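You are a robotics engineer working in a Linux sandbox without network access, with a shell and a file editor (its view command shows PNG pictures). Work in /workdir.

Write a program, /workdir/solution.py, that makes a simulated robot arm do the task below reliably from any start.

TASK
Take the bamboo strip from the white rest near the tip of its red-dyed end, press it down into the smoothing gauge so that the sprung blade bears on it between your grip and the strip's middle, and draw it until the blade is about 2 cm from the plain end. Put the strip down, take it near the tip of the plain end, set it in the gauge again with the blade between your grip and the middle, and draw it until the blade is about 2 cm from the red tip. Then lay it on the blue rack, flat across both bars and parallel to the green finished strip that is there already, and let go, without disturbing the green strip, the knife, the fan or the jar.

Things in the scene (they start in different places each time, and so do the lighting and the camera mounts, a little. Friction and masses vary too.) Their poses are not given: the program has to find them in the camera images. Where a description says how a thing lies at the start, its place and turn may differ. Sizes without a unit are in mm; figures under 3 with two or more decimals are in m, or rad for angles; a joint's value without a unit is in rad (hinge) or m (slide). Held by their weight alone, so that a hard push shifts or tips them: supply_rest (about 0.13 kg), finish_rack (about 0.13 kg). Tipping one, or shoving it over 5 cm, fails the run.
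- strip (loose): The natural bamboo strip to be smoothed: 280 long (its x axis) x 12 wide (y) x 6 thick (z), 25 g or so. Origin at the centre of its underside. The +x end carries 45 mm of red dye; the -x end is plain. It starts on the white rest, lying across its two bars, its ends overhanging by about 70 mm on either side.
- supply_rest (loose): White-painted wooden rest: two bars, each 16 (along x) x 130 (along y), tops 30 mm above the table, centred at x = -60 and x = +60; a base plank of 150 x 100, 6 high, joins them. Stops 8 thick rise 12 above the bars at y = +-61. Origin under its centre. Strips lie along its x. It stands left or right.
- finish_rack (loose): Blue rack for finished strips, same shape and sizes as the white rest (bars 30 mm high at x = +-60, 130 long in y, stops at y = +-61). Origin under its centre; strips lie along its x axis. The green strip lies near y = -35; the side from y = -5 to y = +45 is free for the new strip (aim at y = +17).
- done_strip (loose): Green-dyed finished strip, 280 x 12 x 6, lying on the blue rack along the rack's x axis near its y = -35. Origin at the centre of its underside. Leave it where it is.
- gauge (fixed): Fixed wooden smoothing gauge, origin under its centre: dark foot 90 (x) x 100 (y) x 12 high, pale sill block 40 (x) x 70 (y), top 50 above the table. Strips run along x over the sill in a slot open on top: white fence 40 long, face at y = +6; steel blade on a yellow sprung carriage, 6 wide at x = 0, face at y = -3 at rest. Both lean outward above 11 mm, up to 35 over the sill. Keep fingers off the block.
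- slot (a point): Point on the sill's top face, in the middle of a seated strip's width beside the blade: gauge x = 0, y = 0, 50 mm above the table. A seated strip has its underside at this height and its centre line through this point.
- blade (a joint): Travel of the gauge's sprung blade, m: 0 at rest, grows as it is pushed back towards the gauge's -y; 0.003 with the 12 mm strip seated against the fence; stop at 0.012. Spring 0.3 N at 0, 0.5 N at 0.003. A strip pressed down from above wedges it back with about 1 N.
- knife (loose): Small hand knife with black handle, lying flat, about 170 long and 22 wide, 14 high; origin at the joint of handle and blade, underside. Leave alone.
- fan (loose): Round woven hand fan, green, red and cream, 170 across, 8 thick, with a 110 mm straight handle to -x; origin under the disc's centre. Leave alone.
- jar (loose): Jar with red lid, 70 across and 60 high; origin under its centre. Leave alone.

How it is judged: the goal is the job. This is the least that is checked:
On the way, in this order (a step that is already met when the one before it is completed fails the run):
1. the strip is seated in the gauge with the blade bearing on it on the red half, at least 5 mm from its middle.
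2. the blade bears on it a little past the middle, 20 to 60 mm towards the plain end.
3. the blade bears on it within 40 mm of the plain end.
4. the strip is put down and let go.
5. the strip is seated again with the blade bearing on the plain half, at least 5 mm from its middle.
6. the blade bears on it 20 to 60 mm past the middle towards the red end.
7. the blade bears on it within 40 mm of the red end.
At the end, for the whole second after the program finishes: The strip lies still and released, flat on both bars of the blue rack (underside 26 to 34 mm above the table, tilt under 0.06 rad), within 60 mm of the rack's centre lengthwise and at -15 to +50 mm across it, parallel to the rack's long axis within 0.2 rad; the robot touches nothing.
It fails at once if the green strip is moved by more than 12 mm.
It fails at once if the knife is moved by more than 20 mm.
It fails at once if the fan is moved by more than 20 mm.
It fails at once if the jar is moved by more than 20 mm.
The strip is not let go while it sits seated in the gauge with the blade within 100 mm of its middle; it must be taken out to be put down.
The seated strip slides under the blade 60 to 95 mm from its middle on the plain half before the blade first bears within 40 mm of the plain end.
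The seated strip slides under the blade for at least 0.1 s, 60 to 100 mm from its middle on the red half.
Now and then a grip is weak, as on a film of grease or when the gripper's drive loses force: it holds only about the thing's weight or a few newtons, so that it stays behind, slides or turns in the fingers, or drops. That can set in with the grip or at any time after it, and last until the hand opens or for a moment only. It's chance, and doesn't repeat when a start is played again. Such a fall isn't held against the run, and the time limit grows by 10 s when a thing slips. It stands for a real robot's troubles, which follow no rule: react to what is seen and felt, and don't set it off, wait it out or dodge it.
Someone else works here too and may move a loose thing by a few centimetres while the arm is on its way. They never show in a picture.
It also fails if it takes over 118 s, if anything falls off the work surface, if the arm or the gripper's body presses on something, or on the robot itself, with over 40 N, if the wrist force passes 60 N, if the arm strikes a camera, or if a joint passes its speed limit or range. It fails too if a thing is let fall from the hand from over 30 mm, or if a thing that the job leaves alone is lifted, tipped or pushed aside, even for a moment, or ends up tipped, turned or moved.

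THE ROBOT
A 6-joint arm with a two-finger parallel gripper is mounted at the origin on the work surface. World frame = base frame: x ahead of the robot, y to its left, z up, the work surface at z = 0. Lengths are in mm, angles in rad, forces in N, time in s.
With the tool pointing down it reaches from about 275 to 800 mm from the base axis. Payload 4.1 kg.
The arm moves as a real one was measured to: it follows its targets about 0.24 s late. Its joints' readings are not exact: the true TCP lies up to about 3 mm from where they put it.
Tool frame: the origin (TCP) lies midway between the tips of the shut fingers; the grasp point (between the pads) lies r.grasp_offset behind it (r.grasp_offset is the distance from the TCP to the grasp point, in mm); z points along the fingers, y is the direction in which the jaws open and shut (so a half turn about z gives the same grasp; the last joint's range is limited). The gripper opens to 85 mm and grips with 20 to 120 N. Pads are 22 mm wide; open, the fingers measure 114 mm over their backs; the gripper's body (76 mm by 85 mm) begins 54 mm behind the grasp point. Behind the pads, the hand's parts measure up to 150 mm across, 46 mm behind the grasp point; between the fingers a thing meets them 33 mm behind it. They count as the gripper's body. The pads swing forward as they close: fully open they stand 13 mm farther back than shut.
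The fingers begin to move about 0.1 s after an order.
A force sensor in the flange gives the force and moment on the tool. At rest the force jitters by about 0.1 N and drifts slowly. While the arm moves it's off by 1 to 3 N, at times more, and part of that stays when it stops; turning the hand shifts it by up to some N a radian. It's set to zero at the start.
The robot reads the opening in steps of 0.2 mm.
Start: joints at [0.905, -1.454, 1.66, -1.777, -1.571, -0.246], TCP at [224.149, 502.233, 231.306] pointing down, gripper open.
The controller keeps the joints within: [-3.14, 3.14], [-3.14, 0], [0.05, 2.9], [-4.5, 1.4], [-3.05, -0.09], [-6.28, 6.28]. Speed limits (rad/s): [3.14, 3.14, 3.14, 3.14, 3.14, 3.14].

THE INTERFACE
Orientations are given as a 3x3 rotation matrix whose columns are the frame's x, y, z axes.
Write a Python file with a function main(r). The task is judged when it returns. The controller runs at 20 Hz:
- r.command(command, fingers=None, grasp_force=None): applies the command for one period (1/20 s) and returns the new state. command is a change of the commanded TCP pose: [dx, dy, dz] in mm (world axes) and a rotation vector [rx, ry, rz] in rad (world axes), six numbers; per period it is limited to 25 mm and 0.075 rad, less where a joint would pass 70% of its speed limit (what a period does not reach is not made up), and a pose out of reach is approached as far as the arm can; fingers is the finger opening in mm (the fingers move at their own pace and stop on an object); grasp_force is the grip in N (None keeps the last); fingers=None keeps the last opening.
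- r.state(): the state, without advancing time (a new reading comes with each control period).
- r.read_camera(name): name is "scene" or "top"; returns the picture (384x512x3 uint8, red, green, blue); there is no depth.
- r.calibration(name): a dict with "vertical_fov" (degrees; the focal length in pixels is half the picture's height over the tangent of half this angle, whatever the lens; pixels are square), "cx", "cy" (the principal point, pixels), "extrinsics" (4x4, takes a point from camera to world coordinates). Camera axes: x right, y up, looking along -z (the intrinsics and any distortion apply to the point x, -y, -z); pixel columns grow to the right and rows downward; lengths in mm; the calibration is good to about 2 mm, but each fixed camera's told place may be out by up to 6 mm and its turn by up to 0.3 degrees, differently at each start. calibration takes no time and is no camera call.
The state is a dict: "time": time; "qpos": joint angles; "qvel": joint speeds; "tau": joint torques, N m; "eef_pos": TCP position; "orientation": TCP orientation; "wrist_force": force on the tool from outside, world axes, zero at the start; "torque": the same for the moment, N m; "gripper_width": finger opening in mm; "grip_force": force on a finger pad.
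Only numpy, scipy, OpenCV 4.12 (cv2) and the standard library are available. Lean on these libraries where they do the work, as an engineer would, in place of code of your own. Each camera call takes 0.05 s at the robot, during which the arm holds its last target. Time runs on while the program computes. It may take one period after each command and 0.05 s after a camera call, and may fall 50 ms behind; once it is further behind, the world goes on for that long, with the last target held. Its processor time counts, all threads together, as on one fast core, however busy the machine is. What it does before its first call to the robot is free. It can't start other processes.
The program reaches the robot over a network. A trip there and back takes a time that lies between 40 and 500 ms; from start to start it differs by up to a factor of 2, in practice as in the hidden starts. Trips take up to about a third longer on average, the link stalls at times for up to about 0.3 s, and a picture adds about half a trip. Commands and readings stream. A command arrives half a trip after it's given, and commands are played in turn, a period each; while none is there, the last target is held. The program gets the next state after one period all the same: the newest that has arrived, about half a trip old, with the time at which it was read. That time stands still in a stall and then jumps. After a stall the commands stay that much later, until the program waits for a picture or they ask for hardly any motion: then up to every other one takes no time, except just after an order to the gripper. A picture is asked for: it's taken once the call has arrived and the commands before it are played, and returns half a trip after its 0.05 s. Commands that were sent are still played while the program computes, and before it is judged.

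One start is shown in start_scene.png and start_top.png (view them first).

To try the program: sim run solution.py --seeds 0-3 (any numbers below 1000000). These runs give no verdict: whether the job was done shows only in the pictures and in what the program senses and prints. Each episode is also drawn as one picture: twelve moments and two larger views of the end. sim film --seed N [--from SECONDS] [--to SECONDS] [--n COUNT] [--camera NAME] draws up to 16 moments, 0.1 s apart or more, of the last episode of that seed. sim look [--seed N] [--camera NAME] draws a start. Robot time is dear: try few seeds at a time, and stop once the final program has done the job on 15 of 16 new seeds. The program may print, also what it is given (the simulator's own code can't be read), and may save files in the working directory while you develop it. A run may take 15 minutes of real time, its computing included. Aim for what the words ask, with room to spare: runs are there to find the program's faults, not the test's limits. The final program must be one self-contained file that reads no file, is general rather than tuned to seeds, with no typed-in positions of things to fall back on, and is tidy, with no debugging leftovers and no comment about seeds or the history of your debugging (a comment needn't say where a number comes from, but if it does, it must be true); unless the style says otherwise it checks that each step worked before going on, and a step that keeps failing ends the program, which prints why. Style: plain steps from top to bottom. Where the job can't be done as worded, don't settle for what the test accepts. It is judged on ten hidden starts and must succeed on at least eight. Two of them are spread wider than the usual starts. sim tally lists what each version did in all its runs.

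View /workdir/start_scene.png

View /workdir/start_top.png

```bash
cd /workdir; ls -la; sim --help; sim run --help; sim film --help; sim look --help; python3 -V; nproc
```

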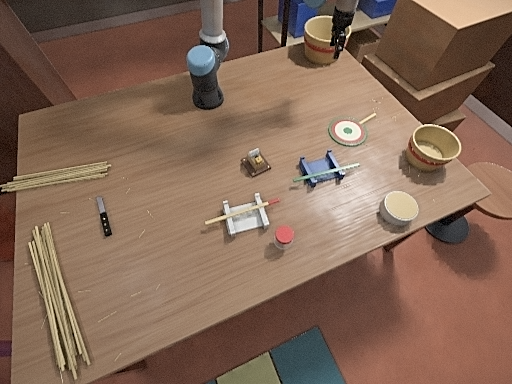

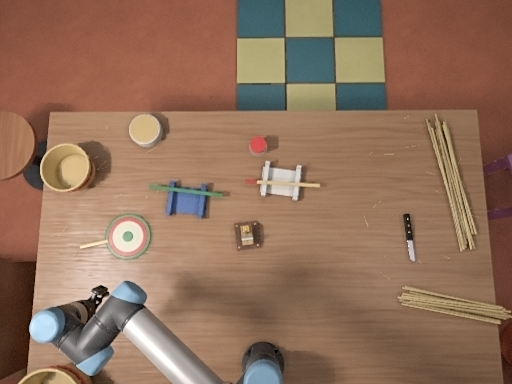

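```text
total 580
drwxr-xr-x  3 agent agent   4096 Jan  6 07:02 .
drwxr-xr-x 23 root  root    4096 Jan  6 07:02 ..
drwxr-xr-x  2 agent agent   4096 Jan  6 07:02 pics
-rw-r--r--  1 agent agent 321236 Jan  1  1970 start_scene.png
-rw-r--r--  1 agent agent 255488 Jan  1  1970 start_top.png
usage: sim [-h] {run,look,film,tally} ...

positional arguments:
  {run,look,film,tally}

options:
  -h, --help            show this help message and exit
usage: sim run [-h] [--seeds SEEDS] [--film] program

positional arguments:
  program

options:
  -h, --help     show this help message and exit
  --seeds SEEDS
  --film
usage: sim film [-h] [--seed SEED] [--from START] [--to STOP] [--n N]
                [--camera CAMERA]

options:
  -h, --help       show this help message and exit
  --seed SEED
  --from START
  --to STOP
  --n N
  --camera CAMERA
usage: sim look [-h] [--seed SEED] [--camera CAMERA]

options:
  -h, --help       show this help message and exit
  --seed SEED
  --camera CAMERA
Python 3.13.15
4
```

```bash
cd /workdir; mkdir -p dev data; cat > dev/grab.py <<'E'
import numpy as np, pickle, time, os
def main(r):
    d={}
    s=r.state(); print(s)
    for n in ("scene","top"):
        d[n+"_cal"]=r.calibration(n); print(r.calibration(n))
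        d[n]=[]
        for i in range(3):
            d[n].append(r.read_camera(n)); print(r.state()["time"])
    print(r.grasp_offset, [a for a in dir(r) if not a.startswith('_')])
    k=len(os.listdir('/workdir/data'))
    pickle.dump(d,open('/workdir/data/g%02d.pkl'%k,'wb'))
E
sim run dev/grab.py --seeds 0-1; ls data pics
```

```text
seed 0: ran (3.86 s)
  peaks (forces smoothed over 0.04 s; joint_speed as a share of its limit): {'wrist_N': 0.02, 'joint_speed': 0.0}
  printed:
    {'time': 0.0, 'qpos': array([ 0.904884, -1.4535  ,  1.66002 , -1.777296, -1.5708  , -0.246132]), 'qvel': array([ 0.0004915 , -0.00037514, -0.00117608,  0.00052029, -0.00131537,
           -0.00010266]), 'tau': array([ 9.42942936e-03, -2.80838496e+01, -2.26694227e+01, -2.52429265e+00,
           -8.76127455e-03,  4.60798271e-03]), 'eef_pos': array([224.1523806 , 502.2234629 , 231.29605395]), 'orientation': array([[ 4.07559862e-01,  9.13178492e-01, -9.66898464e-06],
           [ 9.13178492e-01, -4.07559862e-01, -1.82532672e-05],
           [-2.06091810e-05, -1.39020977e-06, -1.00000000e+00]]), 'wrist_force': array([0., 0., 0.]), 'torque': array([-2.94395146e-05, -4.14223376e-04,  2.50568028e-04]), 'grip_force': 0.0, 'gripper_width': 85.434}
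    {'vertical_fov': 72.76136686314926, 'cx': 257.58870508053917, 'cy': 192.83693877097826, 'extrinsics': array([[ 4.73563710e-01, -7.65834329e-01,  4.35011716e-01,
             1.04574203e+03],
           [ 8.80754703e-01,  4.10127640e-01, -2.36783597e-01,
            -2.07790899e+02],
           [ 2.92667827e-03,  4.95270734e-01,  8.68733754e-01,
             8.86113936e+02],
           [ 0.00000000e+00,  0.00000000e+00,  0.00000000e+00,
             1.00000000e+00]])}
    0.2667
    0.7167
    1.1333
    {'vertical_fov': 52.46946383313337, 'cx': 253.69963855080107, 'cy': 189.211798440875, 'extrinsics': array([[-7.30103028e-03,  9.84316631e-01, -1.76259649e-01,
             3.94602633e+02],
           [-9.99972834e-01, -7.00816447e-03,  2.28401171e-03,
             7.31163654e+00],
           [ 1.01293410e-03,  1.76271537e-01,  9.84341058e-01,
             1.44667282e+03],
           [ 0.00000000e+00,  0.00000000e+00,  0.00000000e+00,
             1.00000000e+00]])}
    1.575
    1.9667
    2.4
    18.700000000000003 ['IKError', 'calibration', 'command', 'grasp_offset', 'read_camera', 'state']
seed 1: ran (3.06 s)
  peaks (forces smoothed over 0.04 s; joint_speed as a share of its limit): {'wrist_N': 0.02, 'joint_speed': 0.0}
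  printed:
    {'time': 0.0, 'qpos': array([ 0.904908, -1.453488,  1.660008, -1.777308, -1.5708  , -0.246096]), 'qvel': array([-0.00018389,  0.00010097, -0.00103203,  0.00088612,  0.00056405,
            0.00074954]), 'tau': array([ 1.19272464e-02, -2.80989539e+01, -2.26637218e+01, -2.52258207e+00,
            3.96704500e-03,  1.07269512e-02]), 'eef_pos': array([224.14548283, 502.23540526, 231.29665703]), 'orientation': array([[ 4.07570820e-01,  9.13173602e-01, -2.25545142e-06],
           [ 9.13173602e-01, -4.07570820e-01, -8.81707933e-06],
           [-8.97078027e-06,  1.53396555e-06, -1.00000000e+00]]), 'wrist_force': array([0., 0., 0.]), 'torque': array([0.00480108, 0.00320054, 0.0018091 ]), 'grip_force': 0.0, 'gripper_width': 85.434}
    {'vertical_fov': 72.76136686314926, 'cx': 257.58870508053917, 'cy': 192.83693877097826, 'extrinsics': array([[ 5.16258556e-01, -7.31279660e-01,  4.45765816e-01,
             1.04853545e+03],
           [ 8.56408124e-01,  4.36854134e-01, -2.75179198e-01,
            -2.29204664e+02],
           [ 6.49831098e-03,  5.23821081e-01,  8.51803526e-01,
             8.47739366e+02],
           [ 0.00000000e+00,  0.00000000e+00,  0.00000000e+00,
             1.00000000e+00]])}
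    0.2083
    0.4917
    0.8
    {'vertical_fov': 52.46946383313337, 'cx': 253.69963855080107, 'cy': 189.211798440875, 'extrinsics': array([[-1.98558827e-02,  9.82943113e-01, -1.82834842e-01,
             3.77096611e+02],
           [-9.99788890e-01, -2.04872447e-02, -1.56482837e-03,
             1.78841848e+01],
           [-5.28391943e-03,  1.82765173e-01,  9.83142396e-01,
             1.46773222e+03],
           [ 0.00000000e+00,  0.00000000e+00,  0.00000000e+00,
             1.00000000e+00]])}
    1.0917
    1.3833
    1.6667
    18.700000000000003 ['IKError', 'calibration', 'command', 'grasp_offset', 'read_camera', 'state']
2 run
data:
g00.pkl
g01.pkl

pics:
```

```bash
cd /workdir; sim look --seed 2; sim look --seed 2 --camera top; ls pics; cat > dev/grab.py <<'E'
import numpy as np, pickle, time, os
def main(r):
    d={}
    for n in ("scene","top"):
        d[n+"_cal"]=r.calibration(n)
        d[n]=[r.read_camera(n) for i in range(1)]
    k=len(os.listdir('/workdir/data'))
    print(k)
    pickle.dump(d,open('/workdir/data/g%02d.pkl'%k,'wb'))
E
sim run dev/grab.py --seeds 2-13 | grep -v peaks; ls data
```

```text
picture: /workdir/pics/look_1.png
picture: /workdir/pics/look_2.png
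look_1.png
look_2.png
seed 2: ran (2.21 s)
  printed:
    2
seed 3: ran (2.02 s)
  printed:
    3
seed 4: ran (2.0 s)
  printed:
    4
seed 5: ran (2.22 s)
  printed:
    5
seed 6: ran (1.94 s)
  printed:
    6
seed 7: ran (2.27 s)
  printed:
    8
seed 8: ran (1.97 s)
  printed:
    7
seed 9: ran (2.11 s)
  printed:
    9
seed 10: ran (2.02 s)
  printed:
    10
seed 11: ran (1.92 s)
  printed:
    11
seed 12: ran (2.28 s)
  printed:
    12
seed 13: ran (2.13 s)
  printed:
    13
12 run
g00.pkl
g01.pkl
g02.pkl
g03.pkl
g04.pkl
g05.pkl
g06.pkl
g07.pkl
g08.pkl
g09.pkl
g10.pkl
g11.pkl
g12.pkl
g13.pkl
```

```bash
cd /workdir; mv data/g07.pkl data/t; mv data/g08.pkl data/g07.pkl; mv data/t data/g08.pkl; cat > dev/mont.py <<'E'
import pickle,cv2,numpy as np
D=[pickle.load(open('data/g%02d.pkl'%k,'rb')) for k in range(14)]
for n in ('top','scene'):
    ims=[d[n][0][...,::-1] for d in D[:12]]
    cv2.imwrite('pics/m_%s.png'%n,np.vstack([np.hstack(ims[i:i+3]) for i in range(0,12,3)]))
a=D[0]['top'][0][130:270,130:340,::-1]; b=D[0]['scene'][0][125:265,180:390,::-1]
cv2.imwrite('pics/z.png',cv2.resize(np.vstack([a,b]),None,fx=6,fy=6,interpolation=cv2.INTER_CUBIC))
print(np.std(D[0]['top'][0].astype(float)-D[0]['top'][1]))
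E
python3 dev/mont.py; python3 -c "
import cv2;print(cv2.imread('/workdir/pics/look_1.png').shape)"
```

View /workdir/pics/m_top.png

View /workdir/pics/m_scene.png

View /workdir/pics/z.png

```text
2.082298241852427
(384, 512, 3)
```

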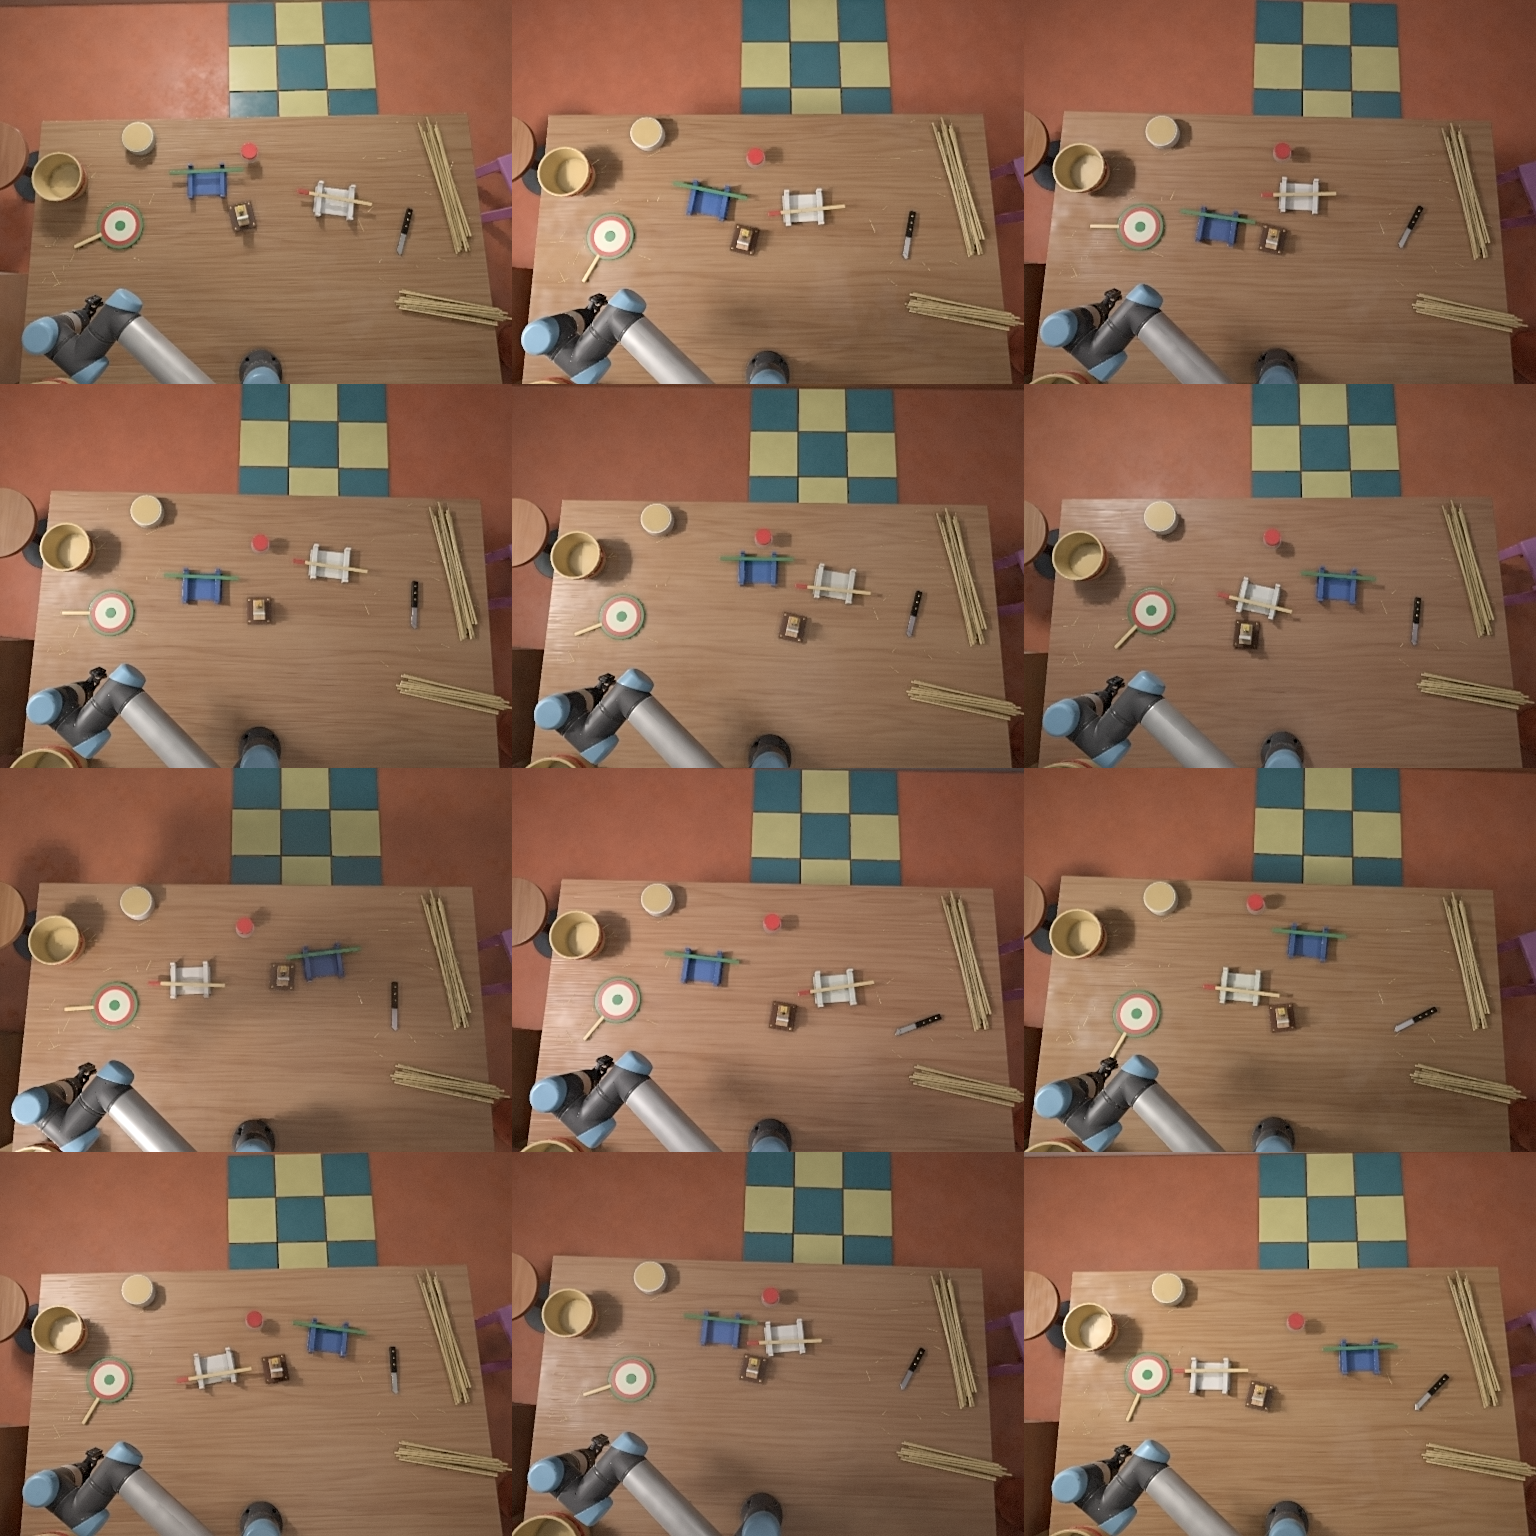

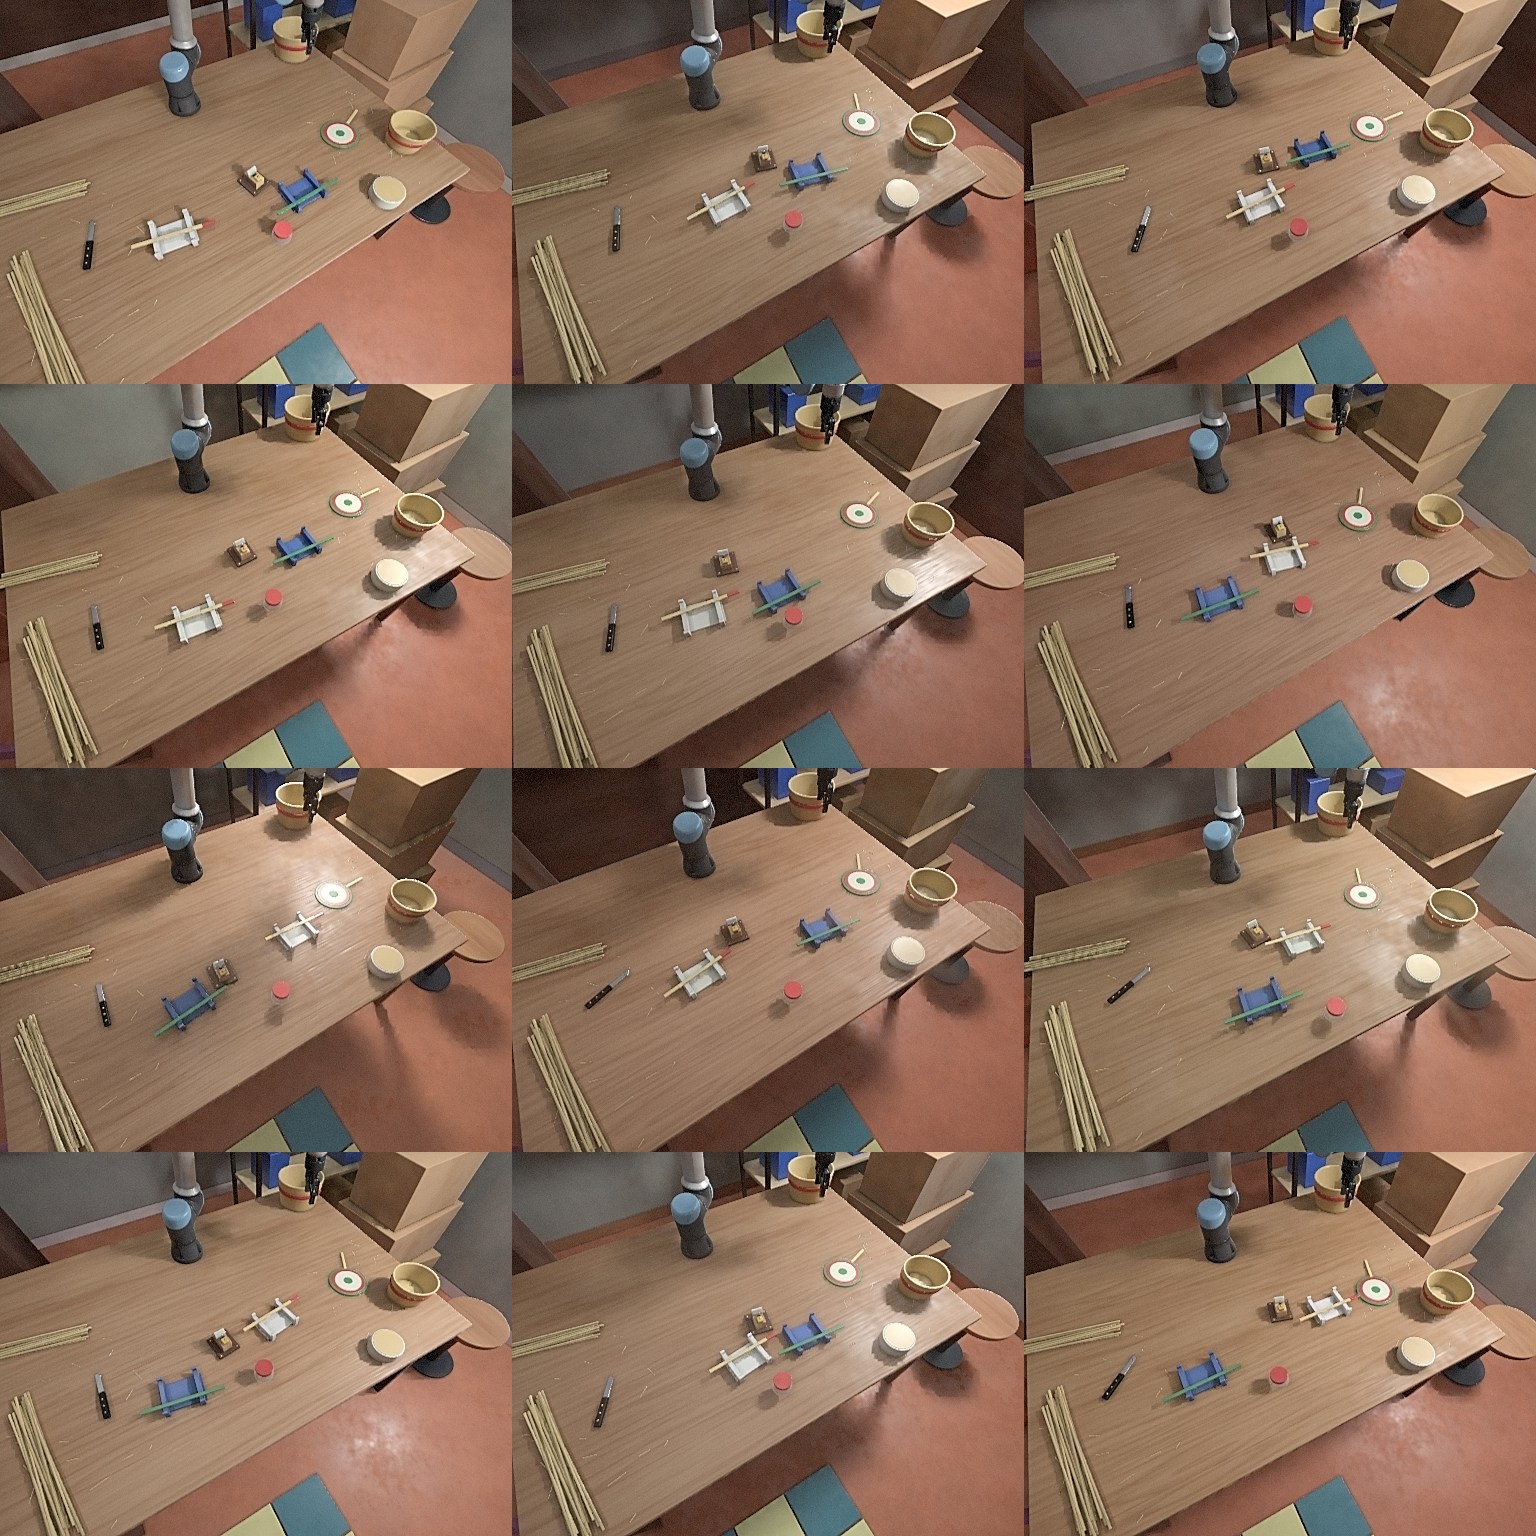

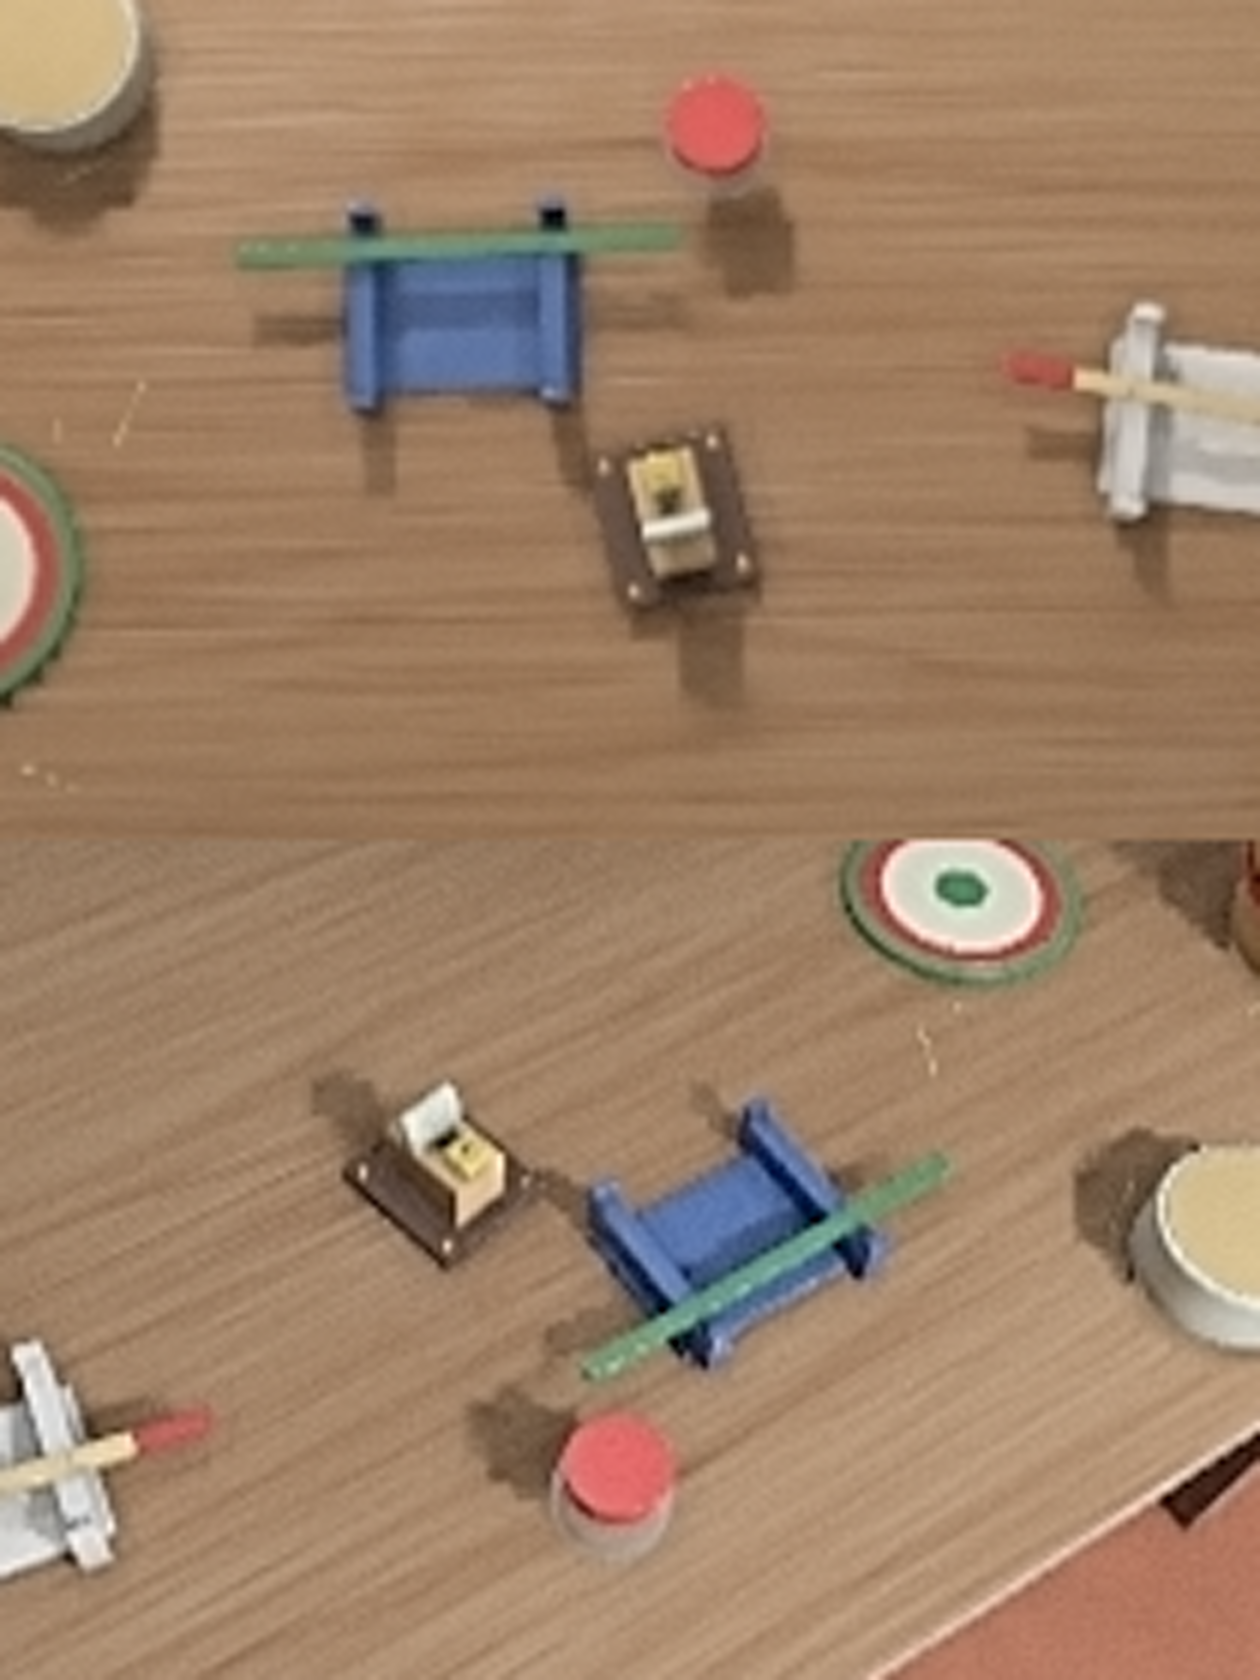

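```bash
cd /workdir; cat > dev/gz.py <<'E'
import pickle,cv2,numpy as np
D=[pickle.load(open('data/g%02d.pkl'%k,'rb')) for k in range(14)]
def proj(c,P):
    E=c['extrinsics'];q=(P-E[:3,3])@E[:3,:3];f=192/np.tan(np.radians(c['vertical_fov'])/2)
    return np.stack([c['cx']+f*q[...,0]/-q[...,2],c['cy']+f*q[...,1]/q[...,2]],-1)
def back(c,uv,z):
    E=c['extrinsics'];f=192/np.tan(np.radians(c['vertical_fov'])/2)
    d=E[:3,:3]@[(uv[0]-c['cx'])/f,-(uv[1]-c['cy'])/f,-1];return E[:3,3]+d*(z-E[2,3])/d[2]
G=[(242,216),(233,239),(249,240),(259,226),(281,243),(222,251),(282,208),(271,248),(258,250),(275,217),(242,217),(236,243)]
T=[];S=[]
for d,g in zip(D,G):
    P=back(d['top_cal'],g,30);print(P.round())
    for n,L in(('top',T),('scene',S)):
        u,v=proj(d[n+'_cal'],P).round().astype(int)
        L.append(cv2.resize(d[n][0][v-22:v+22,u-22:u+22,::-1],None,fx=8,fy=8,interpolation=cv2.INTER_CUBIC))
cv2.imwrite('pics/z.png',np.vstack([np.hstack(x) for x in (T[:4],S[:4],T[4:8],S[4:8])]))
E
python3 dev/gz.py
```

View /workdir/pics/z.png

```text
[544.  66.  30.]
[466.  80.  30.]
[462.  20.  30.]
[491.   6.  30.]
[448. -79.  30.]
[413. 126.  30.]
[ 583. -104.   30.]
[430. -41.  30.]
[423. -24.  30.]
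[549. -65.  30.]
[520.  42.  30.]
[441.  92.  30.]
```

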